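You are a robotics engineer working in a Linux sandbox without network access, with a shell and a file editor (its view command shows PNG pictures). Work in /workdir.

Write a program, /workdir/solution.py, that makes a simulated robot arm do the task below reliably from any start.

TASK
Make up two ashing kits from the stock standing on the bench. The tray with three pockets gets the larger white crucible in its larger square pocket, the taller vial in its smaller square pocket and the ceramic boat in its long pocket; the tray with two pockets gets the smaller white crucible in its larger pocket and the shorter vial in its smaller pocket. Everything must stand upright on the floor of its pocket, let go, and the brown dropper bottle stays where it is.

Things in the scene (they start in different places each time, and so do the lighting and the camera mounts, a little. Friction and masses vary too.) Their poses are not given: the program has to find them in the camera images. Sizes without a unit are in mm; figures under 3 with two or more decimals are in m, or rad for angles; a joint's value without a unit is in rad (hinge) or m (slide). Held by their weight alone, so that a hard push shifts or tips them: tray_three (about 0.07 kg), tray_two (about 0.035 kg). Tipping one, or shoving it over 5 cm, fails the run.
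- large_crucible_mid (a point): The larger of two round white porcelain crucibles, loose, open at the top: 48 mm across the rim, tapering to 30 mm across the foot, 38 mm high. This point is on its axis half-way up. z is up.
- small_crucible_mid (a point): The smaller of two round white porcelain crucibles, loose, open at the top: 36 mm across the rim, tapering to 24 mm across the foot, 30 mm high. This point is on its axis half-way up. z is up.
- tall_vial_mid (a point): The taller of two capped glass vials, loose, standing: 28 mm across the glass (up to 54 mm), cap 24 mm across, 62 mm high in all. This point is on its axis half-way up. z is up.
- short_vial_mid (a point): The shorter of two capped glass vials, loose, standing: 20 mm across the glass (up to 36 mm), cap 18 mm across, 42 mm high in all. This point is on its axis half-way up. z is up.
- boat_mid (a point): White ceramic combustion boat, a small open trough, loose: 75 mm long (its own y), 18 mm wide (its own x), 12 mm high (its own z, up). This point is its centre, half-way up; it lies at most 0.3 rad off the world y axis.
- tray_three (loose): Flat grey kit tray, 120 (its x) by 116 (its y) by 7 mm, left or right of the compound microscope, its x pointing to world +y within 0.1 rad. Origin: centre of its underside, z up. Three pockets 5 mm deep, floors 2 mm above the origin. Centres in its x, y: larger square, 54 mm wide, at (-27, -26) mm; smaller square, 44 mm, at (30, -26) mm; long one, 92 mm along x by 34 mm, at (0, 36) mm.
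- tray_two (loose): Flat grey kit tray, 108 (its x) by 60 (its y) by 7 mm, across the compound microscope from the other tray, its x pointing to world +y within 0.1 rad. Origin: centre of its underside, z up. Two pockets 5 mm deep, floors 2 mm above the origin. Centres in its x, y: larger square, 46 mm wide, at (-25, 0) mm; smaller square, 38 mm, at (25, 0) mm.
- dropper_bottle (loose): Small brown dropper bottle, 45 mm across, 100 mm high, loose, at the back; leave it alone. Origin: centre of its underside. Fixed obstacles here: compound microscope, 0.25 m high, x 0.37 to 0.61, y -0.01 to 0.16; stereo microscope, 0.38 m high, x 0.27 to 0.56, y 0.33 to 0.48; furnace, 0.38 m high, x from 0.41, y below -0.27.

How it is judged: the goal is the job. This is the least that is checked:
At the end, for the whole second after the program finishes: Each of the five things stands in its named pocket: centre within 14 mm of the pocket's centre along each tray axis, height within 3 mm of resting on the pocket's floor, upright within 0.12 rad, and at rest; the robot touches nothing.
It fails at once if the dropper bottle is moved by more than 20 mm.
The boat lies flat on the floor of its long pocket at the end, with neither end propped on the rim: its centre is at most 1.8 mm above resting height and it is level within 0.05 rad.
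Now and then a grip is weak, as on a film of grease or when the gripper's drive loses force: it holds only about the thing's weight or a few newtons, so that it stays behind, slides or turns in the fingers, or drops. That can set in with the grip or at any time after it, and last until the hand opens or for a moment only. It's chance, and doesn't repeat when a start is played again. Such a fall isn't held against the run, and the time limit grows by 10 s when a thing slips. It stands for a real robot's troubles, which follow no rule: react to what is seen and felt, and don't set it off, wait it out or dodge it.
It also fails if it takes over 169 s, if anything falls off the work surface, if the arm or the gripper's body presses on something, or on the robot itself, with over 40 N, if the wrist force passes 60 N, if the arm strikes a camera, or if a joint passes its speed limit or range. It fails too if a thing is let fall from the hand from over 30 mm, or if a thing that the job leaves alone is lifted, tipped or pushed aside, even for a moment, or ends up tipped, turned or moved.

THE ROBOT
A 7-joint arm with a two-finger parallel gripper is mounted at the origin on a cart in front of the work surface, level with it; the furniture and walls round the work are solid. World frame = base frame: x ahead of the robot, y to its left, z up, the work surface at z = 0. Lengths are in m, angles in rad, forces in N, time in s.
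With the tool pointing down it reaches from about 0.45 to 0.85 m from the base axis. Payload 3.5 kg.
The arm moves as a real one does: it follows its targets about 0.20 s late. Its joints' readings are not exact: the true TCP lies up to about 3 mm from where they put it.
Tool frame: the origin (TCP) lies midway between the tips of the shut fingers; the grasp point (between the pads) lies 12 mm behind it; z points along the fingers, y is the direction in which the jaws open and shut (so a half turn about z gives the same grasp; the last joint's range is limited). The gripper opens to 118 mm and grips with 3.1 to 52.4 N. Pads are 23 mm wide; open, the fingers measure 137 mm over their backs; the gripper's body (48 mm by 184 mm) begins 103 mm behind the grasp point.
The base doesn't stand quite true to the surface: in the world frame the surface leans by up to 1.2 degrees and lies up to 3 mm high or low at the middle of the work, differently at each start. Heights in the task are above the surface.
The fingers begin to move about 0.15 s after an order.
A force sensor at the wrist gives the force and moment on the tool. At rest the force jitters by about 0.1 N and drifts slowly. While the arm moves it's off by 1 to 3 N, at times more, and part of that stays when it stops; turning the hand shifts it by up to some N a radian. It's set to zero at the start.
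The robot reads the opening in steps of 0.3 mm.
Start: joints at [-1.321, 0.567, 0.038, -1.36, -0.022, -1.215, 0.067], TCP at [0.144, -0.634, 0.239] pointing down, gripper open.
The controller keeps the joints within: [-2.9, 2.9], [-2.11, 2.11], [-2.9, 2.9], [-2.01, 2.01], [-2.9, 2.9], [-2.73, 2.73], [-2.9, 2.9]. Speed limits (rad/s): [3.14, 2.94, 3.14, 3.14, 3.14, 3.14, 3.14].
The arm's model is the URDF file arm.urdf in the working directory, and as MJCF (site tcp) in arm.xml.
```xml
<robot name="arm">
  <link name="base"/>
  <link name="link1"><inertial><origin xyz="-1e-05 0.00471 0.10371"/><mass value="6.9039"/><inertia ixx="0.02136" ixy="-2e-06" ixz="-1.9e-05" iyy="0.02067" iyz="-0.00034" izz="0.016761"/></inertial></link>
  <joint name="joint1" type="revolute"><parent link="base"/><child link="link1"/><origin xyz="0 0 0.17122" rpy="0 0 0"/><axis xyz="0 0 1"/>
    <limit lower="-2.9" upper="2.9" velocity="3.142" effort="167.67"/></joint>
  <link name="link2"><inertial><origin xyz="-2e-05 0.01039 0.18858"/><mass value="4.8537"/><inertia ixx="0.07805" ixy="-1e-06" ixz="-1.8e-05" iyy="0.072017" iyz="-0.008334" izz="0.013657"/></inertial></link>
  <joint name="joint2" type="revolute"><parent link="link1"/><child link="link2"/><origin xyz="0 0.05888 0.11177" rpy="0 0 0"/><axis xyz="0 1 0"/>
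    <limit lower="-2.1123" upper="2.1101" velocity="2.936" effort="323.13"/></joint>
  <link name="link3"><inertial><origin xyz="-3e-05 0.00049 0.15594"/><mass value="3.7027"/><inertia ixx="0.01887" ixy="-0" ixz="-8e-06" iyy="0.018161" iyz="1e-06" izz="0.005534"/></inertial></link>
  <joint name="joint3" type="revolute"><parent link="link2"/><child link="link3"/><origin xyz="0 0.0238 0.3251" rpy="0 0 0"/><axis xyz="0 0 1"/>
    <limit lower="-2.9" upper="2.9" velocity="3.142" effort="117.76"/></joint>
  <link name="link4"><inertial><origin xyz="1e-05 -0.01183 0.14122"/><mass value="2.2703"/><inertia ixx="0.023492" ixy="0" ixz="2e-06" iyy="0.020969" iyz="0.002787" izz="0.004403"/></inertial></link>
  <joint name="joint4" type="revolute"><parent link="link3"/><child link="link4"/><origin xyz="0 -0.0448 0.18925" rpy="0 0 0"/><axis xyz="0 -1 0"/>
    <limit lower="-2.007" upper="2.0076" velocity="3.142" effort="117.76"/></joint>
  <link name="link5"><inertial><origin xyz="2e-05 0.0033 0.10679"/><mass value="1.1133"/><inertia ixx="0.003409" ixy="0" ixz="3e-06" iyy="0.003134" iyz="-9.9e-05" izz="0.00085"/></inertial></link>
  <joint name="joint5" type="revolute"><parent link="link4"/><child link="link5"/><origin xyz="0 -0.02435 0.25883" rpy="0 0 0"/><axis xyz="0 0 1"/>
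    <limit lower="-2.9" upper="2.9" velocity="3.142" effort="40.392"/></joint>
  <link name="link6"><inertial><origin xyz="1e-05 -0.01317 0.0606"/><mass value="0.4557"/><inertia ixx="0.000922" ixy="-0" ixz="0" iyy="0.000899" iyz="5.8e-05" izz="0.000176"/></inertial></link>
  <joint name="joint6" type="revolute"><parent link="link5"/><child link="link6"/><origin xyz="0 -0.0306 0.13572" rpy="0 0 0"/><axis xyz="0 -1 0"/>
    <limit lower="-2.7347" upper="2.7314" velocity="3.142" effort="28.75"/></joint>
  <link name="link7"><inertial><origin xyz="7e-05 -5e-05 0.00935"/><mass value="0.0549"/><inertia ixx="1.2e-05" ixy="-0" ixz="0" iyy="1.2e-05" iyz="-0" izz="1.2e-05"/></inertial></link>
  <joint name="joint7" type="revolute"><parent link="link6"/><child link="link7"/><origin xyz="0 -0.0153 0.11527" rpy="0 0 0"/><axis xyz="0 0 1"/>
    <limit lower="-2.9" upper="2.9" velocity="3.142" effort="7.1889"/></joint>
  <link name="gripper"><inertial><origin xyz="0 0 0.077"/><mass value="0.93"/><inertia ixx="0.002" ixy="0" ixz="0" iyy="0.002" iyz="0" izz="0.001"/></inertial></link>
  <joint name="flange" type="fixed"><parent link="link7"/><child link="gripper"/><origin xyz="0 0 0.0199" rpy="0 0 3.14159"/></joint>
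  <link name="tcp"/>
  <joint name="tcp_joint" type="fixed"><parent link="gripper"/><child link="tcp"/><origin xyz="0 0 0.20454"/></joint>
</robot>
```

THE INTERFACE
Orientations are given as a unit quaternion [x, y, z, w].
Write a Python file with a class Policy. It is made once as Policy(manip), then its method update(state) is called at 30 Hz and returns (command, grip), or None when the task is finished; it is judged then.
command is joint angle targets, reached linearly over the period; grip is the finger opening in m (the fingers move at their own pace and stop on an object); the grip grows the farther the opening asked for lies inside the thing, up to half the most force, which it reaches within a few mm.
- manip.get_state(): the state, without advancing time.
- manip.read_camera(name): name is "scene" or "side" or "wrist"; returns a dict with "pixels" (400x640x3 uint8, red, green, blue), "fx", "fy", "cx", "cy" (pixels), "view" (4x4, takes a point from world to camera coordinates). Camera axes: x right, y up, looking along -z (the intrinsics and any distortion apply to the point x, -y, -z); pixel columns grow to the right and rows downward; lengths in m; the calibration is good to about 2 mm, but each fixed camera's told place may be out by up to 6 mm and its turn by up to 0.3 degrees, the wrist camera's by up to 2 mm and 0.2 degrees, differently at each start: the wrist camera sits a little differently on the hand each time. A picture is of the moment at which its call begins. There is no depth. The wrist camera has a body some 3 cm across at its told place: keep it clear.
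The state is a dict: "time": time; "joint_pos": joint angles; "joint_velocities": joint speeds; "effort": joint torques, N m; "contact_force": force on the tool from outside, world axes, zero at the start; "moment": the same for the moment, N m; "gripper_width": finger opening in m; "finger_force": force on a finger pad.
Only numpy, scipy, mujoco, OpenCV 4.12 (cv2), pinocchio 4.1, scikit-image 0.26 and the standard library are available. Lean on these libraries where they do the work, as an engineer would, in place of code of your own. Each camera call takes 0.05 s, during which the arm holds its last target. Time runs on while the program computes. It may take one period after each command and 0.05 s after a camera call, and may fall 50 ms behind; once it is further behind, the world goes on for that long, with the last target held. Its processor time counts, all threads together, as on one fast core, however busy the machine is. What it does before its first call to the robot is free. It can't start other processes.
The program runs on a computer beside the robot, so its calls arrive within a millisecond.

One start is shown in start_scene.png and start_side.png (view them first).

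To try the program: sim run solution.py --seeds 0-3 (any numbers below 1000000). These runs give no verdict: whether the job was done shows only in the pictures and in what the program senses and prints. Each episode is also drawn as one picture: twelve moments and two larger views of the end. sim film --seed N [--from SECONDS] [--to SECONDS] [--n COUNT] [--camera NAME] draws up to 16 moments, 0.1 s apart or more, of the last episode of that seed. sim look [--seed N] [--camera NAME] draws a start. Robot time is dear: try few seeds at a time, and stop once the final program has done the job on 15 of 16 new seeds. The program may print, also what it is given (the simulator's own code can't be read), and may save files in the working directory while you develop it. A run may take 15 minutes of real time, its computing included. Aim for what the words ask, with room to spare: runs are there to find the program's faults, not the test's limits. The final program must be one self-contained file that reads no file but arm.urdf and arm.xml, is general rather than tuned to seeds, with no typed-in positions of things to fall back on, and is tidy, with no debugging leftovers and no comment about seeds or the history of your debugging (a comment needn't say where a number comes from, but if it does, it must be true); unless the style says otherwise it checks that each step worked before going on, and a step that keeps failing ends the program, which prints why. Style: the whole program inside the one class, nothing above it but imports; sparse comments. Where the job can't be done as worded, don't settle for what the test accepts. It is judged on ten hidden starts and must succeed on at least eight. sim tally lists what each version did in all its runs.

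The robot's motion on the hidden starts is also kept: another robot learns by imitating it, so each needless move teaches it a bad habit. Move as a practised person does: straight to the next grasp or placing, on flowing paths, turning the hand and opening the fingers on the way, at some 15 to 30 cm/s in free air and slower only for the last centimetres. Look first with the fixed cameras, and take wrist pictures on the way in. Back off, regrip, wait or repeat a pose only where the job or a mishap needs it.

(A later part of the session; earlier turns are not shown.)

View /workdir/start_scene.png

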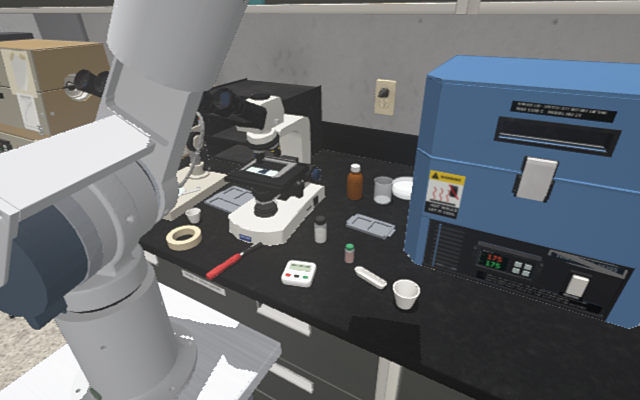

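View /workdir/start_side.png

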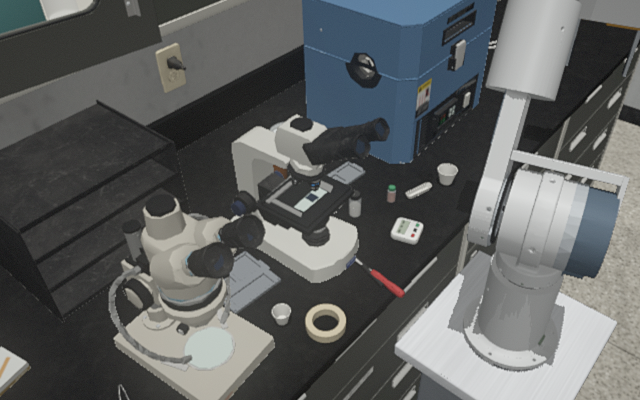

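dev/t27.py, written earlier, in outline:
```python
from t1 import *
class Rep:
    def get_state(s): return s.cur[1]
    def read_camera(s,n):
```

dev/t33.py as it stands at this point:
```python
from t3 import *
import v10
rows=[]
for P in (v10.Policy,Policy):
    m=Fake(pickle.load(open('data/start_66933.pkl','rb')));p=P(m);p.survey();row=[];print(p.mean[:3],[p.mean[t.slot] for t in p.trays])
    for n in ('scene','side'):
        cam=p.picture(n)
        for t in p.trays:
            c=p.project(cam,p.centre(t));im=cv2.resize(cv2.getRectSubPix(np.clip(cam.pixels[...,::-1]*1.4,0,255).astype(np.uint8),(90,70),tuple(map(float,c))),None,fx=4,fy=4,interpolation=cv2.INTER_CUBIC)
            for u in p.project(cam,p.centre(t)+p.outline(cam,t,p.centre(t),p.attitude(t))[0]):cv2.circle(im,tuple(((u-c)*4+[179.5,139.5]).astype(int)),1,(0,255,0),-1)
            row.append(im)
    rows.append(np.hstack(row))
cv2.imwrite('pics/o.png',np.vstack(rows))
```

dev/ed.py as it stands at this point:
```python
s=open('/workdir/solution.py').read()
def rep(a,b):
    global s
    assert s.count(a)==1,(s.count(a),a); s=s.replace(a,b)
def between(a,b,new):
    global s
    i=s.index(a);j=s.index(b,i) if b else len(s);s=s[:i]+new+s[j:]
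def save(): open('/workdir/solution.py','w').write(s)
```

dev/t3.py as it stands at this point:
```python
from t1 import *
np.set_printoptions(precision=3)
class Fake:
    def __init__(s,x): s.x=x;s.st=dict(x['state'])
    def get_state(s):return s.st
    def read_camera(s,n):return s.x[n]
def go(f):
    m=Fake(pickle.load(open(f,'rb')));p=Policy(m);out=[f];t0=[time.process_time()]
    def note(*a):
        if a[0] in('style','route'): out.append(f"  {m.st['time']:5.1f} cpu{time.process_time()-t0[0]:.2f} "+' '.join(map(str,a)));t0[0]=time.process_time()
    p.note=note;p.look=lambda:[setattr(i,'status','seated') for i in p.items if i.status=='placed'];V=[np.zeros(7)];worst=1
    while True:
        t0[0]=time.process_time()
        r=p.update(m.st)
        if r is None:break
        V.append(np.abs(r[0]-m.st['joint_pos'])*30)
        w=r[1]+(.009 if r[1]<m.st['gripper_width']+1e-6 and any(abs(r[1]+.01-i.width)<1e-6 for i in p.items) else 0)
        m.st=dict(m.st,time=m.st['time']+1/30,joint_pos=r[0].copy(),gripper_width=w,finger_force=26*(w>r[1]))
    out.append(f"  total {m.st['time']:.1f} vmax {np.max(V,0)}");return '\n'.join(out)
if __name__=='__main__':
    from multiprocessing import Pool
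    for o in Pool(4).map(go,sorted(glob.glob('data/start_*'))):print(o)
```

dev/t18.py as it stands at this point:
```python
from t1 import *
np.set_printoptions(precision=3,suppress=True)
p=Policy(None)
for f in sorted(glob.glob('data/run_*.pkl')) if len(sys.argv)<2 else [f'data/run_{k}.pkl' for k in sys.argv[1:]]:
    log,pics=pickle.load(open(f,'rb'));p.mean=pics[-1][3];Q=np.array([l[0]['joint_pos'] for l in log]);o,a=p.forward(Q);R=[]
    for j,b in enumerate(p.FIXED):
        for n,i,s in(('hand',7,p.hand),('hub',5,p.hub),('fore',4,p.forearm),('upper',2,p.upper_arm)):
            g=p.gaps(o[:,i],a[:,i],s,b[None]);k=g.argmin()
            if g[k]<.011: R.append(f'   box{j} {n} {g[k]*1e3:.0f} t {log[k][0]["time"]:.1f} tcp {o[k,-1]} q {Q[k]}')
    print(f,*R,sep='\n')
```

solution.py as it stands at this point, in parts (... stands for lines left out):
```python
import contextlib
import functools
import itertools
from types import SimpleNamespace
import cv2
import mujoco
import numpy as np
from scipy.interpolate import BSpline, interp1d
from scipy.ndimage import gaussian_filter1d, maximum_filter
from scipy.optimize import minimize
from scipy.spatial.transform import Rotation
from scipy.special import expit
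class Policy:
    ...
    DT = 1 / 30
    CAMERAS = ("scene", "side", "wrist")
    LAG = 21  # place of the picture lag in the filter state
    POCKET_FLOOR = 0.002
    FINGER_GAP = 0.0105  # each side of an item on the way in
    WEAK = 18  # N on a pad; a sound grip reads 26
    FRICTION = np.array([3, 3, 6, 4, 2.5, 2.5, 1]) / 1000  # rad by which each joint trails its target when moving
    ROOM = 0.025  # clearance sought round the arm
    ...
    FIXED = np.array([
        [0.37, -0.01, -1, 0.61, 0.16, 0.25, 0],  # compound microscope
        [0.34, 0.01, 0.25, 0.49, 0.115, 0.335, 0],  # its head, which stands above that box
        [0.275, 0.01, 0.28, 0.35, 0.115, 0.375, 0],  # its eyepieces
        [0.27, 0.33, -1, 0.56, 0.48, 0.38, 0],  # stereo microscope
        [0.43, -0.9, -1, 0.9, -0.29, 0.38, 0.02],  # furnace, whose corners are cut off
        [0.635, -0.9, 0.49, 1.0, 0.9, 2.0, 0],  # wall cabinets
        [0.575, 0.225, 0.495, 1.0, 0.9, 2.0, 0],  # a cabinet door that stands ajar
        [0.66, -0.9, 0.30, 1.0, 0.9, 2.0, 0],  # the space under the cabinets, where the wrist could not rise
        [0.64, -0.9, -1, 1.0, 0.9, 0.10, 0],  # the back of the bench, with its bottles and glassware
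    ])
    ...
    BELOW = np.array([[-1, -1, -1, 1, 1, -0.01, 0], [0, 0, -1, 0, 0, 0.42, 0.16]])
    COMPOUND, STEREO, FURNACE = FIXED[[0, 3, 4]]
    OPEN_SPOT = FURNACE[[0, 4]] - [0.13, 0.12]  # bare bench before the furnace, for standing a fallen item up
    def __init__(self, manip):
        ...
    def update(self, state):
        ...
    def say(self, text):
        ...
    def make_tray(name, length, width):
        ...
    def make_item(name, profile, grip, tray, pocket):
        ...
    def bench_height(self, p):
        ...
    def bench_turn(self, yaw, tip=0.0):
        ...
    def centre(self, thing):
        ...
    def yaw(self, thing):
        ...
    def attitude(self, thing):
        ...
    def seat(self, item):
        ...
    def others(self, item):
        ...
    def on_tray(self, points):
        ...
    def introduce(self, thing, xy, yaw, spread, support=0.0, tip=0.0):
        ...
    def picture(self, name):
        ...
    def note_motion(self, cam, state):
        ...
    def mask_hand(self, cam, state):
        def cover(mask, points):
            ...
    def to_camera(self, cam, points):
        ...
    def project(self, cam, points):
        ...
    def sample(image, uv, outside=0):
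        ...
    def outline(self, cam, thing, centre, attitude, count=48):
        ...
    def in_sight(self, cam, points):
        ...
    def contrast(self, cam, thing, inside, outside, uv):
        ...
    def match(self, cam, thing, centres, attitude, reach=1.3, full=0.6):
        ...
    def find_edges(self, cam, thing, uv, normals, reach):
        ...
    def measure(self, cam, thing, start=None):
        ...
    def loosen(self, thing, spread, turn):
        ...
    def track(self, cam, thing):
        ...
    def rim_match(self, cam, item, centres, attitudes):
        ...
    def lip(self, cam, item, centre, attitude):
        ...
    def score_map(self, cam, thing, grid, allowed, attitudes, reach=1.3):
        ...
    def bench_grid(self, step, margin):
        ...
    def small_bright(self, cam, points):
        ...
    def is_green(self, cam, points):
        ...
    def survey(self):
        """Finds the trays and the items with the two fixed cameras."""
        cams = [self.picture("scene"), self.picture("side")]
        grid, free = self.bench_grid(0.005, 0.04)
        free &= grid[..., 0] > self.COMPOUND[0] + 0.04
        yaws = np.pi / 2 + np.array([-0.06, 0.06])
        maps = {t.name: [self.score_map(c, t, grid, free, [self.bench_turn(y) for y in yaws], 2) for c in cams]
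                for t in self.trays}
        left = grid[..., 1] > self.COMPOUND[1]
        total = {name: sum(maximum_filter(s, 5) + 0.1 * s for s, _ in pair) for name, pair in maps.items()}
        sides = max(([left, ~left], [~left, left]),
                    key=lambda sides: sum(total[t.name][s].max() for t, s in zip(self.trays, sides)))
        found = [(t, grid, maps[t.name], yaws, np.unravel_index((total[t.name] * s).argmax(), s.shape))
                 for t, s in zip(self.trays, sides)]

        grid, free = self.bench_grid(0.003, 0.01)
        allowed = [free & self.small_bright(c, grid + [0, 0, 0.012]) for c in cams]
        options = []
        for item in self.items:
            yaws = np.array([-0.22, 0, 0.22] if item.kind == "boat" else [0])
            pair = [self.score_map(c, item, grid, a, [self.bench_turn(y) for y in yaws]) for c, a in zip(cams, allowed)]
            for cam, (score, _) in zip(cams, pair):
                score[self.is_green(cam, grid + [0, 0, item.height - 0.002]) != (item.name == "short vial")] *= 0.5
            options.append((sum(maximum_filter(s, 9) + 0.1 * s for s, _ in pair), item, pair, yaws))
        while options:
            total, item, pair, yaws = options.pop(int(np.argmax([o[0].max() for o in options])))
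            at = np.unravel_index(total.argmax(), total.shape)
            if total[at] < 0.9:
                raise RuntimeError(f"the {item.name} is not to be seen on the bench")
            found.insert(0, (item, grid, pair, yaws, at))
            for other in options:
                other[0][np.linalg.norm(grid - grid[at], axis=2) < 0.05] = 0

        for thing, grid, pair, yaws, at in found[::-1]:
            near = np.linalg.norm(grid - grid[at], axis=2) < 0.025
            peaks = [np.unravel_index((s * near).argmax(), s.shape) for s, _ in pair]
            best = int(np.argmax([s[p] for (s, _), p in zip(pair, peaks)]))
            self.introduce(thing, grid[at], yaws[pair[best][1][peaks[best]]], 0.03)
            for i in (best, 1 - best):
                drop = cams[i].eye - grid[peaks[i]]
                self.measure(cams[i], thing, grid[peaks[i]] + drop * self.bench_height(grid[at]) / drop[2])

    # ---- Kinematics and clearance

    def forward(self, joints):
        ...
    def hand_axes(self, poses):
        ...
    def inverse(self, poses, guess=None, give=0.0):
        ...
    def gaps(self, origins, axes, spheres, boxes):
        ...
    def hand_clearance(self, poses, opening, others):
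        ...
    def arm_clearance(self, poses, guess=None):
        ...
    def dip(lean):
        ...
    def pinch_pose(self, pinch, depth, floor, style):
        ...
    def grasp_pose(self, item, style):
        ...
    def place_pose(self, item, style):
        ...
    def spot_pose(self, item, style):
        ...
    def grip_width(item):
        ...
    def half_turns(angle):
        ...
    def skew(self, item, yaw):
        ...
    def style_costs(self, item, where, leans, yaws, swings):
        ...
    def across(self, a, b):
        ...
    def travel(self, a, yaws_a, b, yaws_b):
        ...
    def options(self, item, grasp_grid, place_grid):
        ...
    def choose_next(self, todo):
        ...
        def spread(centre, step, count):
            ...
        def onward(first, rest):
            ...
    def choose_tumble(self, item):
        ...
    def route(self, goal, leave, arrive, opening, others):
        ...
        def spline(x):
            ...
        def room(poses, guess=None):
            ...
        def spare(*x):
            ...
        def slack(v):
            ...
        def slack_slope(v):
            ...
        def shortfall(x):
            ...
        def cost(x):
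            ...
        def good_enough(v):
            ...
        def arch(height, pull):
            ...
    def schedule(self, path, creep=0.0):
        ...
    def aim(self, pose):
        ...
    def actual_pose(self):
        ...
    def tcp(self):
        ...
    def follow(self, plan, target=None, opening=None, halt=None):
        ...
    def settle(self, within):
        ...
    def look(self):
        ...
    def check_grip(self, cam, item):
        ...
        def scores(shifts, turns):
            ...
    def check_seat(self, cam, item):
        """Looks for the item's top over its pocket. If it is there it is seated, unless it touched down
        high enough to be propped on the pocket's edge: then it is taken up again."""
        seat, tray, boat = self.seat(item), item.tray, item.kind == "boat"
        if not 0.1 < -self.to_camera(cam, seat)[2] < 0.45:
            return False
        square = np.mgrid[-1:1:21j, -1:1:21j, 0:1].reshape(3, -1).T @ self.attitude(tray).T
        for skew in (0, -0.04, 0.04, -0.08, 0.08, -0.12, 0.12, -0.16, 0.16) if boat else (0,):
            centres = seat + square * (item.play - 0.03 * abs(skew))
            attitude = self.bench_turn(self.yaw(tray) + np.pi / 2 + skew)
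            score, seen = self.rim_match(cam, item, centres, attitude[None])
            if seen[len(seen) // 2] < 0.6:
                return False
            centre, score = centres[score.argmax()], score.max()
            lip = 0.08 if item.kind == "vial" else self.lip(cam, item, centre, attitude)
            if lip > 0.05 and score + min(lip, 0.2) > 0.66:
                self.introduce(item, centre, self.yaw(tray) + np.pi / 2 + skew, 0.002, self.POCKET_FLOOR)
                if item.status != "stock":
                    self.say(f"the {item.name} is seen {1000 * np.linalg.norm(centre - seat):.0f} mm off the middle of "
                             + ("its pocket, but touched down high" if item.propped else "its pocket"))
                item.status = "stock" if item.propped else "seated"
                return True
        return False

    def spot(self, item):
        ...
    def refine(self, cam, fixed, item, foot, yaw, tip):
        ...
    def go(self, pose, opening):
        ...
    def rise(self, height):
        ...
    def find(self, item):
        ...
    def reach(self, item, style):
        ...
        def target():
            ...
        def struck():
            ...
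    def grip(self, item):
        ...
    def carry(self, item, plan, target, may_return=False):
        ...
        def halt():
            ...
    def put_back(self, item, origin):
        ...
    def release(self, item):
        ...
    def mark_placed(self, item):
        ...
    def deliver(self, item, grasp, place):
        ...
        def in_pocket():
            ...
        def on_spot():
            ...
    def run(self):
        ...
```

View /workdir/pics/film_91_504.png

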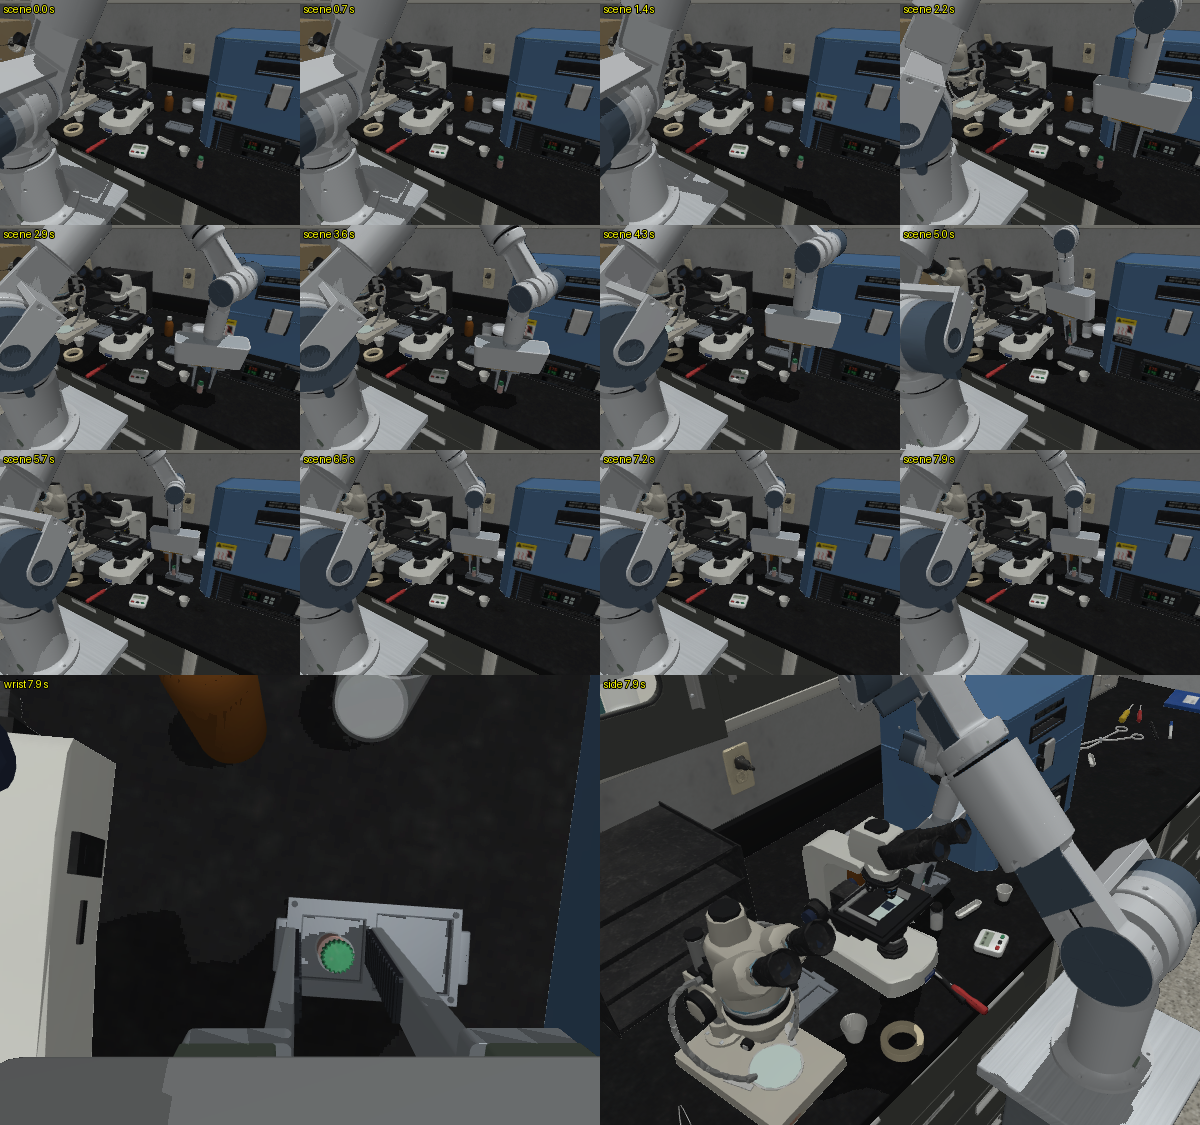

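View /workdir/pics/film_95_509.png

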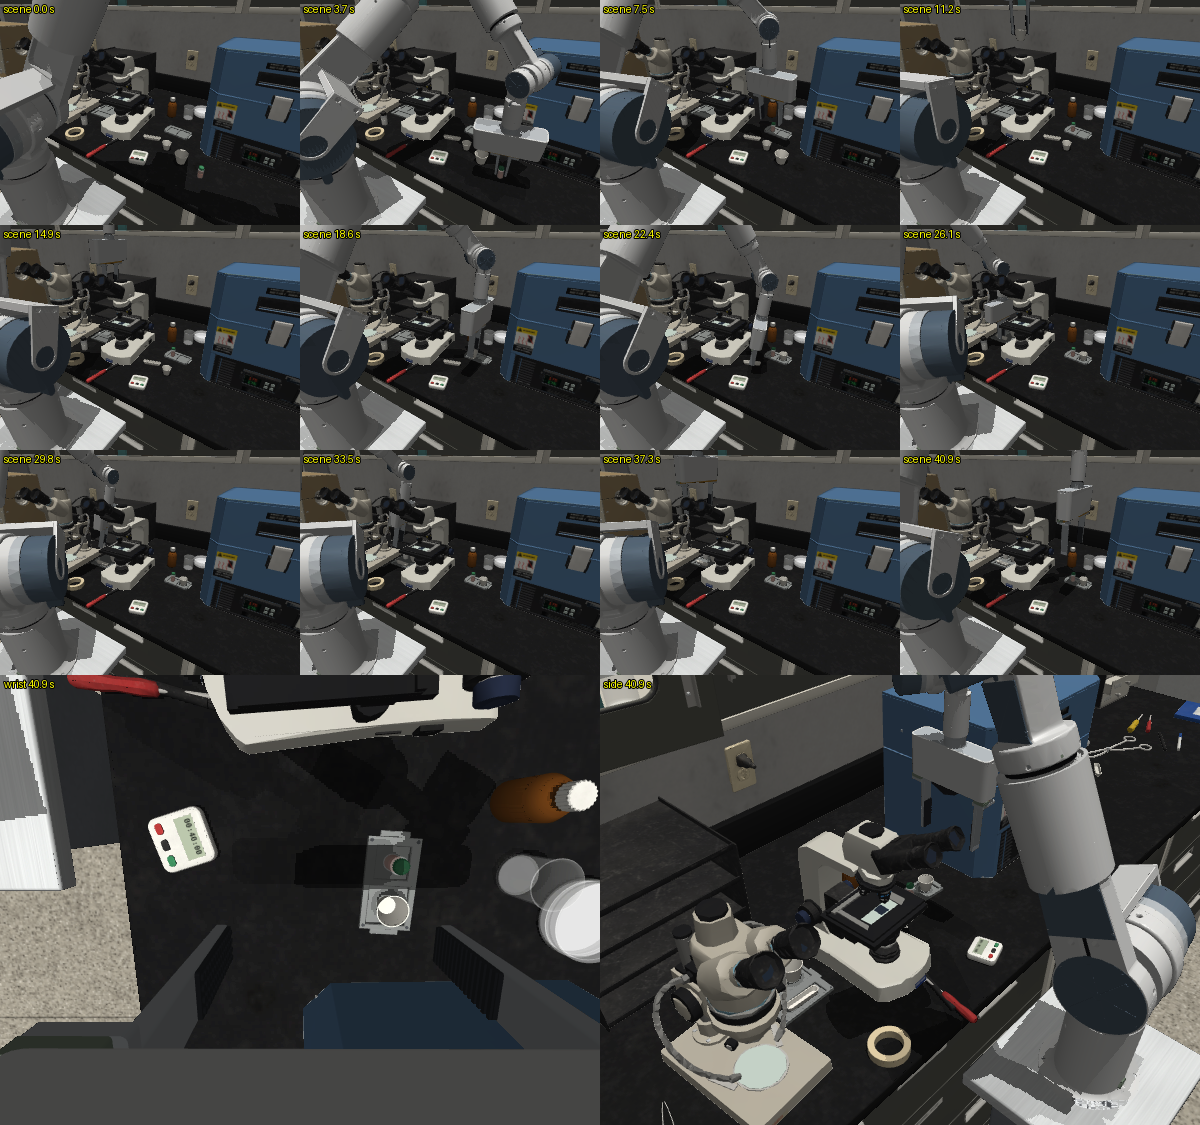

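```bash
cd /workdir && cat > dev/pr.py <<'EOF'

class Policy(Policy):
    def survey(s):
        super().survey(); s.show()
    def show(s):
        print('bench', s.mean[:3]); [print(t.name, s.mean[t.slot]) for t in s.trays + s.items]
    def say(s, text):
        super().say(text)
        if 'stopped' in text: s.show()
    def run(s):
        for _ in super().run():
            if s.items[1].status in ('placed', 'seated') and s.held: return
            yield
EOF
cat solution.py dev/tail.py dev/pr.py > dev/logged.py; sim run dev/logged.py --seeds 504,509
```

```text
seed 504: ran (7.95 s, 0.57 s of it while the program computed)
  peaks (forces smoothed over 0.04 s; joint_speed as a share of its limit): {'wrist_N': 9.06, 'joint_speed': 0.55}
  printed:
    bench [-0.0012  0.01    0.0068]
    tray_three [0.5118 0.2837 0.0048 1.6156 0.1012]
    tray_two [ 0.529  -0.1657  0.0021  1.6519  0.3336]
    large crucible [0.3514 0.2545 0.0184 0.0287 0.2609]
    small crucible [ 0.3699 -0.2467  0.0118 -0.0269  0.1694]
    tall vial [ 0.4266 -0.0733  0.0289 -0.0111 -0.0989]
    short vial [ 0.3436 -0.3129  0.0158  0.0107 -0.1366]
    boat [ 0.4041 -0.1587  0.0034 -0.1242  0.3862]
      6.5 s: stopped, because there is no room for the hand to move the tall vial
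    bench [0.0027 0.0072 0.005 ]
    tray_three [0.5089 0.2852 0.0081 1.6164 0.0951]
    tray_two [ 0.5242 -0.163   0.006   1.6577  0.1158]
    large crucible [0.3483 0.255  0.0222 0.0288 0.21  ]
    small crucible [ 0.3657 -0.2432  0.0168  0.0178  0.0918]
    tall vial [ 0.4222 -0.0711  0.033   0.0042 -0.1841]
    short vial [ 0.5219 -0.1382  0.0255  3.2285  0.    ]
    boat [ 0.4    -0.1571  0.0082 -0.1243  0.4986]
    key 77839
seed 509: ran (23.66 s, 0.49 s of it while the program computed)
  peaks (forces smoothed over 0.04 s; joint_speed as a share of its limit): {'wrist_N': 13.37, 'joint_speed': 0.54}
  printed:
    bench [-0.0005 -0.0034  0.0135]
    tray_three [ 0.5122  0.2472  0.0061  1.5858 -0.0864]
    tray_two [ 0.5358 -0.1495  0.0004  1.506  -0.0129]
    large crucible [ 0.3719 -0.2351  0.0157 -0.0087  0.2286]
    small crucible [ 0.4095 -0.1582  0.0129  0.015   0.0708]
    tall vial [ 0.3647  0.2491  0.0343  0.0156 -0.1483]
    short vial [ 0.3423 -0.3161  0.0163 -0.003  -0.2184]
    boat [ 0.4343 -0.0776  0.0045  0.2763  0.2176]
      6.7 s: the short vial is seen 1 mm off the middle of its pocket
     14.0 s: the large crucible is seen 0 mm off the middle of its pocket
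    key 25458
seed 504 drawn, picture: /workdir/pics/film_97_504.png
seed 509 drawn, picture: /workdir/pics/film_97_509.png
2 run
```

```bash
cd /workdir && cat > dev/t33.py <<'EOF'
from t27 import *
log,pics=pickle.load(open('data/run_77839.pkl','rb'));m=Rep();m.pics=pics;m.cur=pics[0];p=Policy(m);p.state=pics[0][1]
om=p.measure
def me(cam,t,start=None):
    b=p.mean[t.slot].copy();r=om(cam,t,start)
    if t.kind=='tray':print(t.name,cam.name,'prior',b,'start',start,r,p.mean[t.slot])
    return r
p.measure=me;sm=p.score_map;maps=[]
def sc(cam,t,grid,*a):
    r=sm(cam,t,grid,*a)
    if t is p.trays[0]:
        s=r[0]*(grid[...,1]>0)
        for at in sorted(map(tuple,np.argwhere((s==maximum_filter(s,3))&(s>.25))),key=lambda a:-s[a])[:4]:print(cam.name,grid[at],s[at].round(2))
    return r
from scipy.ndimage import maximum_filter
p.score_map=sc;p.survey();row=[]
for n in ('scene','side'):
        cam=p.picture(n);t=p.trays[0]
        c=p.project(cam,p.centre(t));im=cv2.resize(cv2.getRectSubPix(np.clip(cam.pixels[...,::-1]*1.4,0,255).astype(np.uint8),(130,100),tuple(map(float,c))),None,fx=5,fy=5,interpolation=cv2.INTER_CUBIC)
        for u in p.project(cam,p.centre(t)+p.outline(cam,t,p.centre(t),p.attitude(t))[0]):cv2.circle(im,tuple(((u-c)*5+[324.5,249.5]).astype(int)),2,(0,255,0),-1)
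        row.append(im)
cv2.imwrite('pics/o.png',np.hstack(row))
log,pics=pickle.load(open('data/run_25458.pkl','rb'));m=Rep();m.pics=pics;m.cur=pics[0];p=Policy(m)
k=max(i for i,x in enumerate(pics) if x[4] and x[4][0]=='small crucible');ims=[]
for x in pics[k+1:k+4]:
    m.cur=x;p.mean=x[3].copy();it=p.items[1];it.status='placed';cam=p.picture('wrist');seat=p.seat(it)
    C=seat+np.mgrid[-1:1:21j,-1:1:21j,0:1].reshape(3,-1).T*it.play;A=p.bench_turn(0);s,seen=p.rim_match(cam,it,C,A[None]);print(x[1]['time'],s.max(),seen[220],p.lip(cam,it,C[s.argmax()],A),C[s.argmax()]-seat);ims.append(cam.pixels[100:350,200:500,::-1])
cv2.imwrite('pics/o2.png',cv2.resize(np.hstack(ims),None,fx=1.6,fy=1.6))
EOF
python3 dev/t33.py
```

View /workdir/pics/o.png

View /workdir/pics/o2.png

```text
scene [0.505 0.275 0.   ] 0.53
scene [0.515 0.275 0.   ] 0.52
scene [0.51 0.23 0.  ] 0.5
scene [0.51  0.245 0.   ] 0.49
side [0.515 0.255 0.   ] 0.51
side [0.51  0.275 0.   ] 0.35
side [0.52  0.225 0.   ] 0.35
side [0.515 0.24  0.   ] 0.31
tray_two scene prior [ 0.53   -0.17    0.0035  1.6308  0.    ] start [ 0.525 -0.17   0.   ] True [ 0.5206 -0.1706  0.004   1.6548  0.1509]
tray_two side prior [ 0.5206 -0.1706  0.004   1.6548  0.1509] start [ 0.5296 -0.1695  0.0005] True [ 0.5267 -0.169   0.0035  1.6518  0.2316]
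tray_three scene prior [0.515  0.265  0.0035 1.6308 0.    ] start [0.505 0.275 0.   ] True [0.5118 0.2788 0.0043 1.6139 0.0921]
tray_three side prior [0.5118 0.2788 0.0043 1.6139 0.0921] start [0.5144 0.2554 0.0008] False [0.5118 0.2788 0.0043 1.6139 0.0921]
20.4583 0.48022087577656475 1.0 0.0994433065255483 [0. 0. 0.]
20.7417 0.4628049023800777 1.0 0.1794388691584269 [0. 0. 0.]
21.2917 0.0 0.0 0.0 [-0.011 -0.011  0.   ]
```

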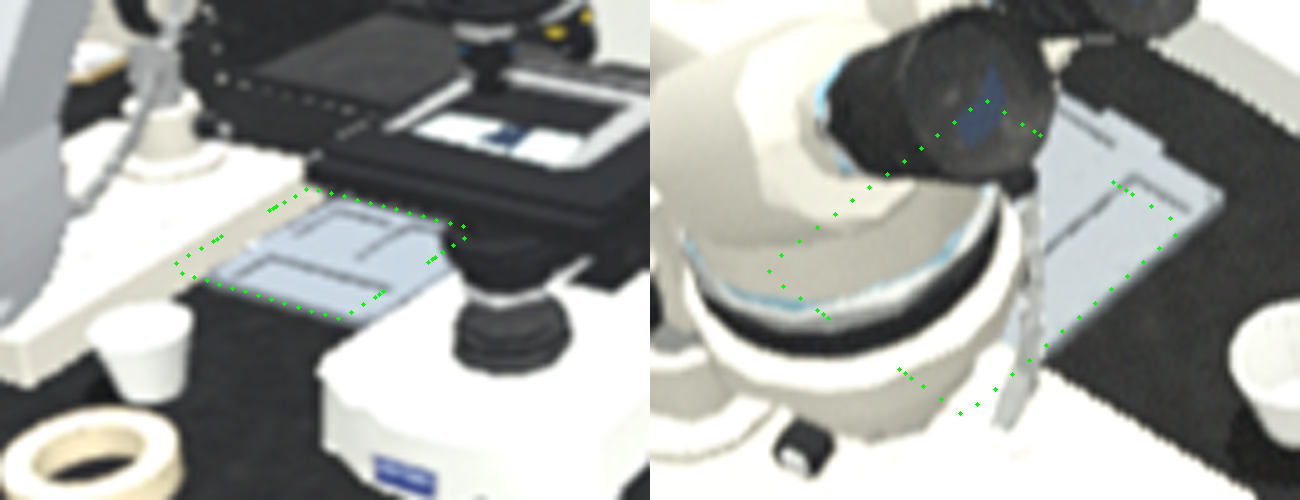

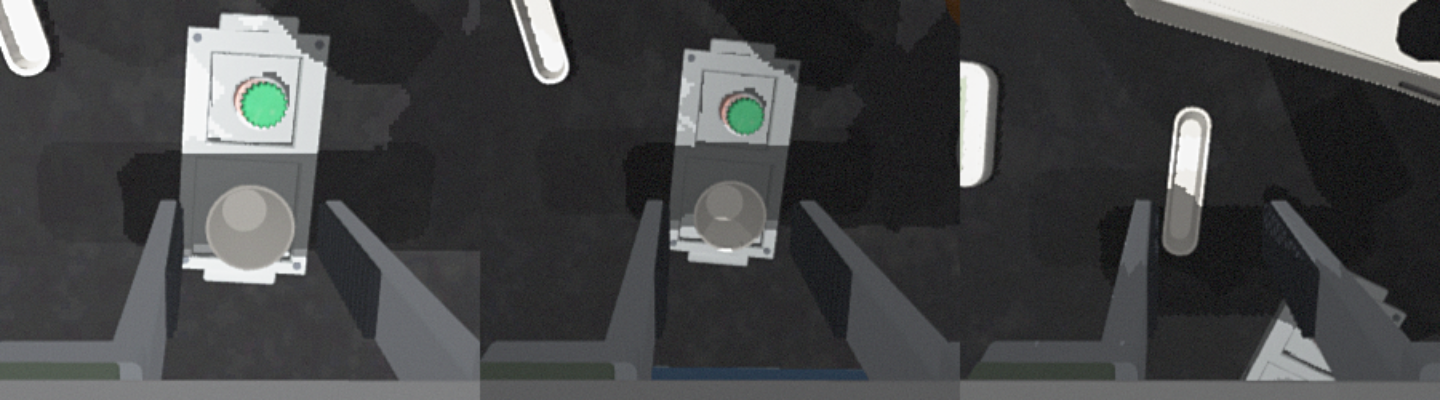

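```bash
cd /workdir && cat dev/dump.py; sim run dev/dump.py --seeds 600-619 | grep -c ran; ls data/start_* | wc -l
```

```text
import numpy as np, pickle, os, time
class Policy:
    def __init__(s, m): s.m=m
    def update(s, st):
        d={n:s.m.read_camera(n) for n in ("scene","side","wrist")}
        d['state']=st
        k=int(abs(d['scene']['view'][0,3])*1e7)%100000
        pickle.dump(d,open(f'/workdir/data/start_{k}.pkl','wb'))
        print(k)
        return None
20
32
```

```bash
cd /workdir && cp solution.py dev/v11.py && cat > dev/e1.py <<'EOF'
from ed import *
rep('''grid, free = self.bench_grid(0.005, 0.04)''','''grid, free = self.bench_grid(0.005, 0.05)''')
rep('''        total = {name: sum(maximum_filter(s, 5) + 0.1 * s for s, _ in pair) for''','''        total = {name: sum(maximum_filter(s, 3) + 0.5 * s for s, _ in pair) for''')
rep('''            found.insert(0, (item, grid, pair, yaws, at))
''','''            found.append((item, grid, pair, yaws, at))
''')
rep('''        for thing, grid, pair, yaws, at in found[::-1]:
            near = np.linalg.norm(grid - grid[at], axis=2) < 0.025
            peaks = [np.unravel_index((s * near).argmax(), s.shape) for s, _ in pair]
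''','''        # The trays come last, and last of all the one on the left, which is half hidden from both cameras.
        for thing, grid, pair, yaws, at in found[2:] + sorted(found[:2], key=lambda f: f[4][1]):
            away = np.linalg.norm(grid - grid[at], axis=2)
            peaks = [np.unravel_index((s - 10 * away).argmax(), s.shape) for s, _ in pair]
''')
rep('''self.bench_height(grid[at]) / drop[2])
''','''self.bench_height(grid[at]) / drop[2])
        for tray in self.trays:
            self.loosen(tray, 0.008, 0.04)
''')
rep('''            if lip > 0.05 and score + min(lip, 0.2) > 0.66:''','''            expected = item.status == "placed" and not item.slipped
            if lip > 0.05 and score + min(lip, 0.2) > (0.55 if expected else 0.66):''')
save()
EOF
python3 dev/e1.py
cat > dev/t34.py <<'EOF'
from t3 import *
import v11
def one(f):
    x=pickle.load(open(f,'rb'));gt=''
    if 'run_' in f:
        M=x[1][-4][3];o=len(M)-35;gt=[M[o+5*j:o+5*j+4] for j in (0,1)];x={n:c for n,_,c,*_ in x[1][:2]}|{'state':x[1][0][1]}
    s=f[5:-4].ljust(12);R=[]
    for P in (v11.Policy,Policy):
        p=P(Fake(x));p.survey();j=int(p.centre(p.trays[1])[1]>0);t=p.trays[j];R.append(np.array([p.centre(i) for i in p.items+[p.trays[1-j]]]))
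        s+=f" | {t.name[5:]:5s} {p.mean[t.slot[[0,1,3]]]} b{(p.mean[:3]*1e3).round()}"+(f" err {((p.mean[t.slot[:4]]-gt[j])*1e3).round()}" if gt else '')
    row=[]
    for n in ('scene','side'):
        cam=p.picture(n);c=p.project(cam,p.centre(t));im=cv2.resize(cv2.getRectSubPix(np.clip(cam.pixels[...,::-1]*1.3,0,255).astype(np.uint8),(80,70),tuple(map(float,c))),None,fx=2,fy=2,interpolation=cv2.INTER_CUBIC)
        for u in p.project(cam,p.centre(t)+p.outline(cam,t,p.centre(t),p.attitude(t))[0]):cv2.circle(im,tuple(((u-c)*2+[79.5,69.5]).astype(int)),1,(0,0,255),-1)
        row.append(im)
    im=np.hstack(row);cv2.putText(im,f[-9:-4],(2,12),0,.45,(0,255,0))
    return s+f" d {np.abs(R[0]-R[1]).max()*1e3:.1f}",im
from multiprocessing import Pool
O=Pool(4).map(one,sorted(glob.glob('data/start_*'))+sorted(glob.glob('data/run_*.pkl')))
for s,_ in O:print(s)
ims=[i for _,i in O];ims+=[ims[0]*0]*(-len(ims)%5)
cv2.imwrite('pics/o.png',np.vstack([np.hstack(ims[i:i+5]) for i in range(0,len(ims),5)]))
EOF
OMP_NUM_THREADS=1 python3 dev/t34.py
```

View /workdir/pics/o.png

```text
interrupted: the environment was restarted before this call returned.
```

```text
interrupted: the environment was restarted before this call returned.
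```

Call bash:
```json
{"restart": true}
```

```bash
cd /workdir && md5sum solution.py dev/v11.py; diff dev/v11.py solution.py
```

```text
011fca9742235b16e1429a7370e01831  solution.py
06e75f1a6184509afdccde7dde7133e8  dev/v11.py
411c411
<         grid, free = self.bench_grid(0.005, 0.04)
---
>         grid, free = self.bench_grid(0.005, 0.05)
417c417
<         total = {name: sum(maximum_filter(s, 5) + 0.1 * s for s, _ in pair) for name, pair in maps.items()}
---
>         total = {name: sum(maximum_filter(s, 3) + 0.5 * s for s, _ in pair) for name, pair in maps.items()}
437c437
<             found.insert(0, (item, grid, pair, yaws, at))
---
>             found.append((item, grid, pair, yaws, at))
441,443c441,444
<         for thing, grid, pair, yaws, at in found[::-1]:
<             near = np.linalg.norm(grid - grid[at], axis=2) < 0.025
<             peaks = [np.unravel_index((s * near).argmax(), s.shape) for s, _ in pair]
---
>         # The trays come last, and last of all the one on the left, which is half hidden from both cameras.
>         for thing, grid, pair, yaws, at in found[2:] + sorted(found[:2], key=lambda f: f[4][1]):
>             away = np.linalg.norm(grid - grid[at], axis=2)
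>             peaks = [np.unravel_index((s - 10 * away).argmax(), s.shape) for s, _ in pair]
448a450,451
>         for tray in self.trays:
>             self.loosen(tray, 0.008, 0.04)
908c911,912
<             if lip > 0.05 and score + min(lip, 0.2) > 0.66:
---
>             expected = item.status == "placed" and not item.slipped
>             if lip > 0.05 and score + min(lip, 0.2) > (0.55 if expected else 0.66):
```

```bash
cd /workdir && cp solution.py dev/survey_fix_untested.py && cp dev/v11.py solution.py && md5sum solution.py && awk 'length>120' solution.py; grep -n 'print(\|pickle\|environ\|open(\|seed' solution.py; timeout 420 sim run solution.py --seeds 512-515; timeout 30 sim tally | tail -14
```

```text
06e75f1a6184509afdccde7dde7133e8  solution.py
101:        print(f"{self.state['time']:5.1f} s: {text}")
seed 512: ran (35.05 s, 0.5 s of it while the program computed)
  peaks (forces smoothed over 0.04 s; joint_speed as a share of its limit): {'wrist_N': 11.98, 'joint_speed': 0.55}
  printed:
      7.1 s: the tall vial is seen 1 mm off the middle of its pocket
     14.4 s: the short vial is seen 2 mm off the middle of its pocket
     21.2 s: the large crucible is seen 0 mm off the middle of its pocket
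     26.2 s: the boat is seen 1 mm off the middle of its pocket
     33.1 s: the small crucible is seen 1 mm off the middle of its pocket
     33.7 s: both kits are made up
seed 513: ran (33.93 s, 0.36 s of it while the program computed)
  peaks (forces smoothed over 0.04 s; joint_speed as a share of its limit): {'wrist_N': 12.35, 'joint_speed': 0.54}
  printed:
      9.4 s: the tall vial is seen 0 mm off the middle of its pocket
     13.6 s: the boat is seen 0 mm off the middle of its pocket
     20.5 s: the small crucible is seen 1 mm off the middle of its pocket
     25.2 s: the short vial is seen 1 mm off the middle of its pocket
     32.0 s: the large crucible is seen 0 mm off the middle of its pocket
     32.6 s: both kits are made up
seed 514: ran (31.29 s, 0.49 s of it while the program computed)
  peaks (forces smoothed over 0.04 s; joint_speed as a share of its limit): {'wrist_N': 15.34, 'joint_speed': 0.54}
  printed:
      7.3 s: the boat is seen 1 mm off the middle of its pocket
     11.8 s: the tall vial is seen 4 mm off the middle of its pocket
     17.3 s: the large crucible is seen 1 mm off the middle of its pocket
     24.4 s: the small crucible is seen 0 mm off the middle of its pocket
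     29.9 s: the short vial is seen 1 mm off the middle of its pocket
     29.9 s: both kits are made up
seed 515: ran (34.08 s, 0.32 s of it while the program computed)
  peaks (forces smoothed over 0.04 s; joint_speed as a share of its limit): {'wrist_N': 9.86, 'joint_speed': 0.54}
  printed:
      8.3 s: the boat is seen 1 mm off the middle of its pocket
     13.0 s: the large crucible is seen 0 mm off the middle of its pocket
     19.6 s: the short vial is seen 1 mm off the middle of its pocket
     24.1 s: the small crucible is seen 0 mm off the middle of its pocket
     31.6 s: the tall vial is seen 0 mm off the middle of its pocket
     32.7 s: both kits are made up
seed 512 drawn, picture: /workdir/pics/film_121_512.png
seed 513 drawn, picture: /workdir/pics/film_121_513.png
seed 514 drawn, picture: /workdir/pics/film_121_514.png
seed 515 drawn, picture: /workdir/pics/film_121_515.png
4 run
versions 1-18: 77 runs
version 19, dev/logged.py: 2 runs, on seeds 18-19; peak wrist force 15 N, highest fall 0 mm, largest shift of a thing to be left alone 0 mm
version 20, solution.py: 4 runs, on seeds 200-203; peak wrist force 22 N, highest fall 0 mm, largest shift of a thing to be left alone 0 mm
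version 21, solution.py: 4 runs, on seeds 300-303; peak wrist force 65 N, highest fall 0 mm, largest shift of a thing to be left alone 0 mm
version 22, dev/logged.py: 1 runs, on seeds 302; peak wrist force 7 N, highest fall 0 mm, largest shift of a thing to be left alone 0 mm
version 23, dev/logged.py: 1 runs, on seeds 302; peak wrist force 2 N, highest fall 0 mm, largest shift of a thing to be left alone 0 mm
version 24, dev/logged.py: 1 runs, on seeds 302; peak wrist force 8 N, highest fall 2 mm, largest shift of a thing to be left alone 0 mm
version 25, dev/logged.py: 1 runs, on seeds 302; peak wrist force 22 N, highest fall 0 mm, largest shift of a thing to be left alone 0 mm
version 26, dev/logged.py: 1 runs, on seeds 302; peak wrist force 2 N, highest fall 0 mm, largest shift of a thing to be left alone 0 mm
version 27, solution.py: 8 runs, on seeds 400-407; peak wrist force 17 N, highest fall 2 mm, largest shift of a thing to be left alone 0 mm
version 28, dev/logged.py: 3 runs, on seeds 401,405-406; peak wrist force 11 N, highest fall 2 mm, largest shift of a thing to be left alone 0 mm
version 29, solution.py as it stands: 16 runs, on seeds 500-515; peak wrist force 18 N, highest fall 2 mm, largest shift of a thing to be left alone 0 mm
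version 30, dev/logged.py: 2 runs, on seeds 504,509; peak wrist force 13 N, highest fall 0 mm, largest shift of a thing to be left alone 0 mm
```

```bash
cd /workdir && timeout 60 python3 -c "
import cv2,numpy as np,glob
L=lambda s:max(glob.glob(f'pics/film_*_{s}.png'),key=lambda f:int(f.split('_')[1]))
i=[cv2.resize(cv2.imread(L(s))[675:],None,fx=.75,fy=.75,interpolation=cv2.INTER_AREA) for s in (505,506,507,508,510,511,512,513,514,515)]
cv2.imwrite('pics/ends.png',np.vstack([np.hstack(i[k:k+2]) for k in range(0,10,2)]))"; md5sum solution.py
```

View /workdir/pics/ends.png

```text
06e75f1a6184509afdccde7dde7133e8  solution.py
```

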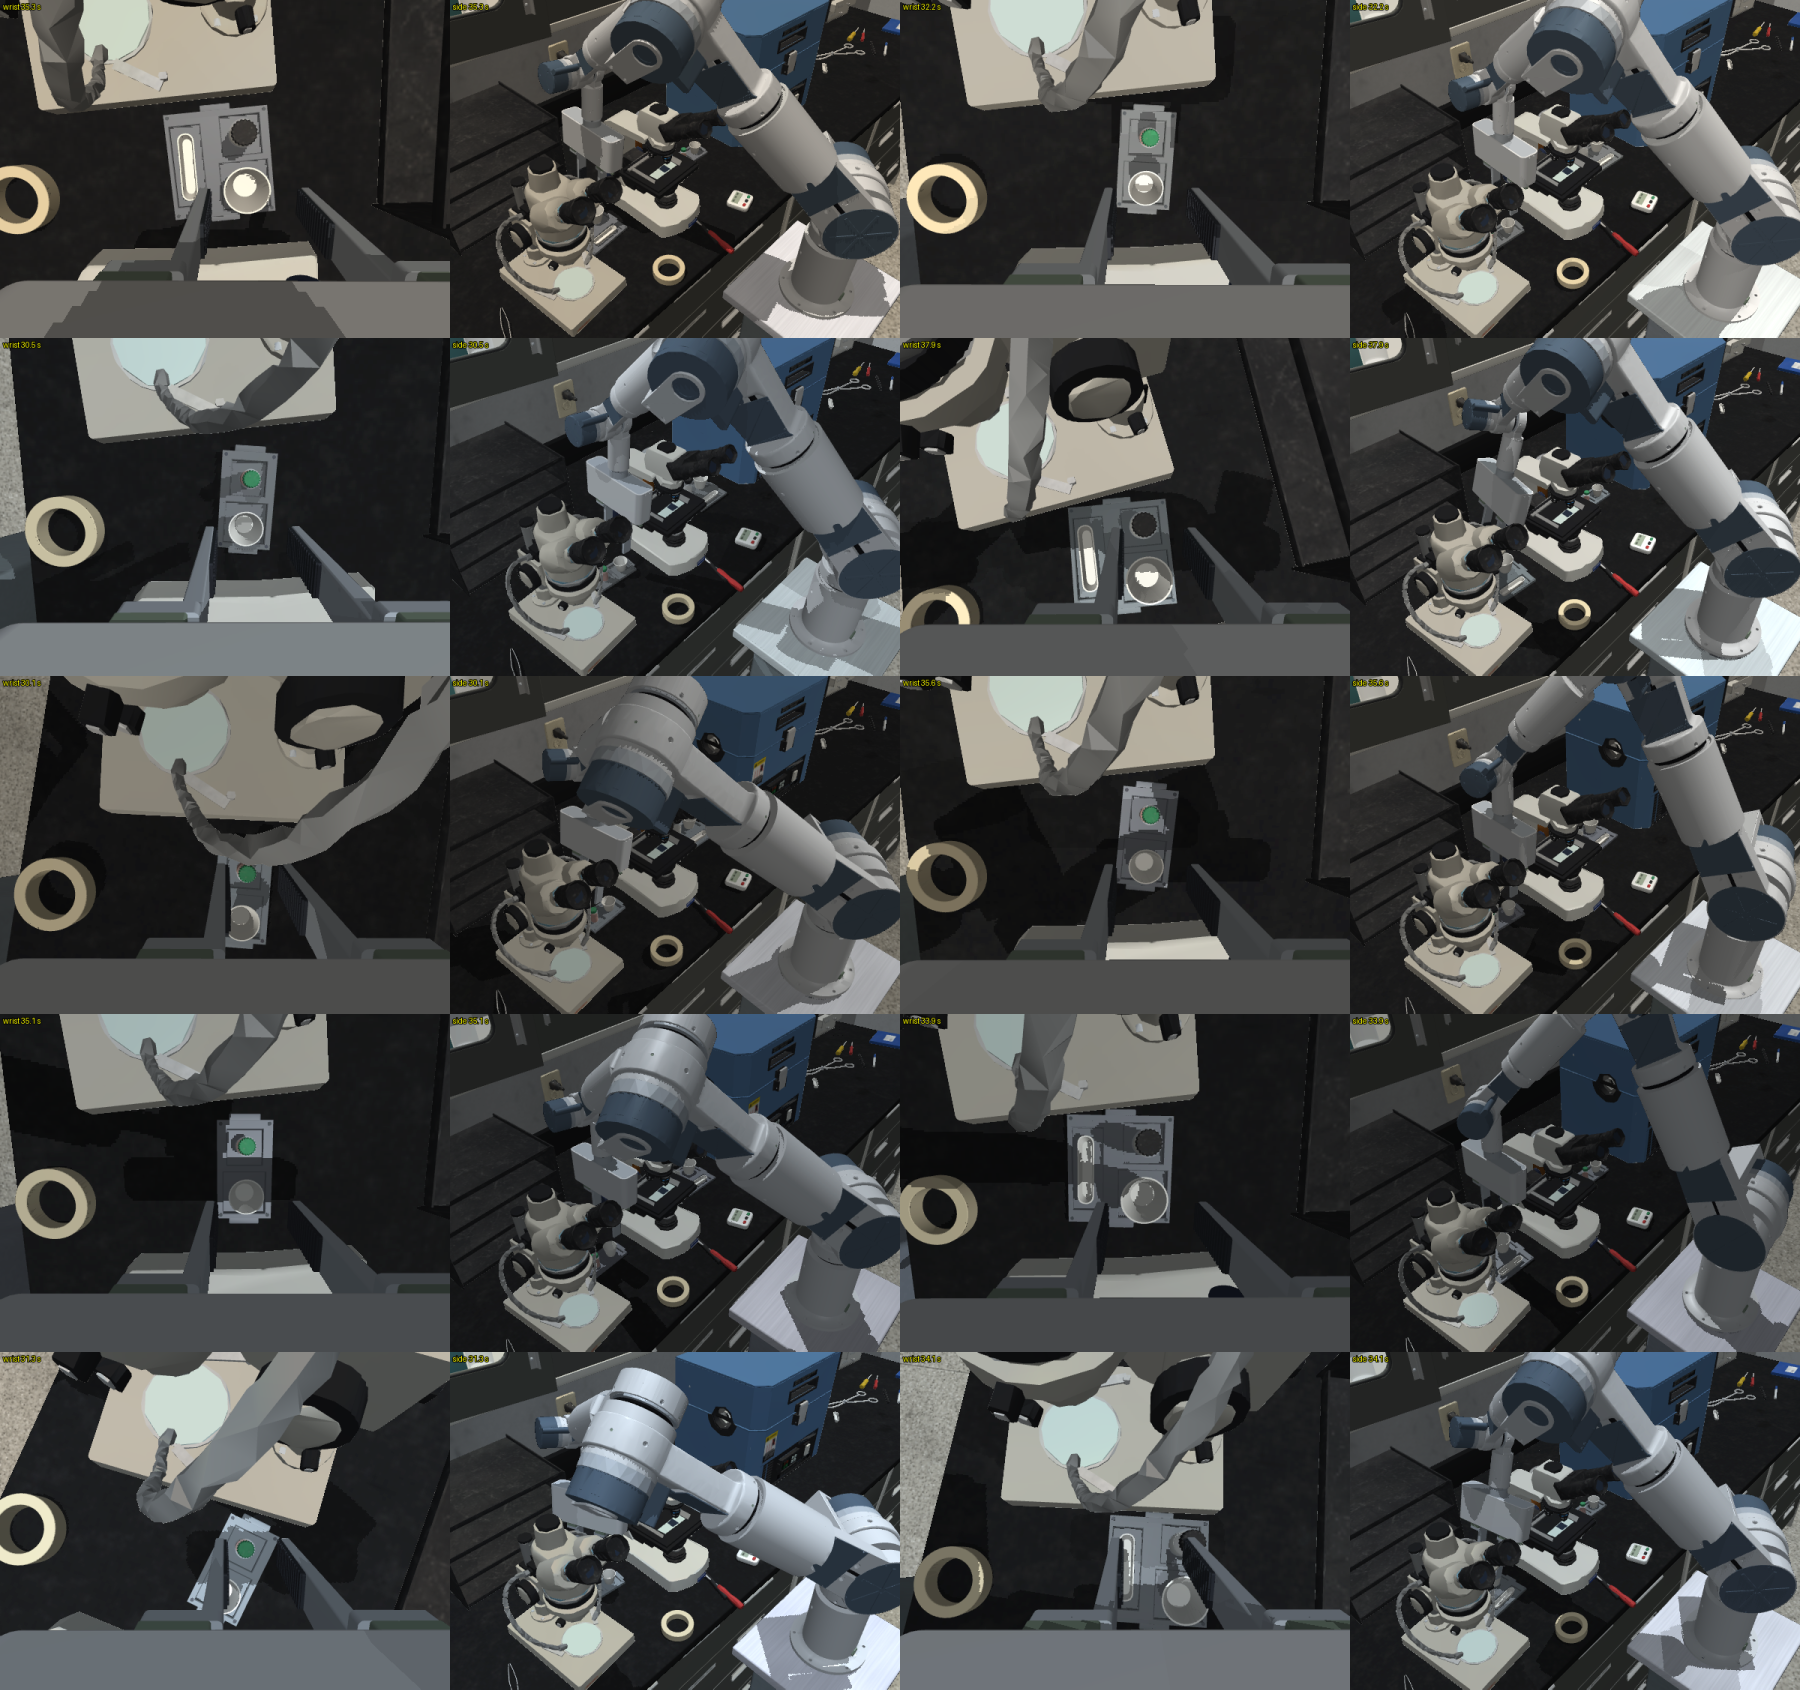

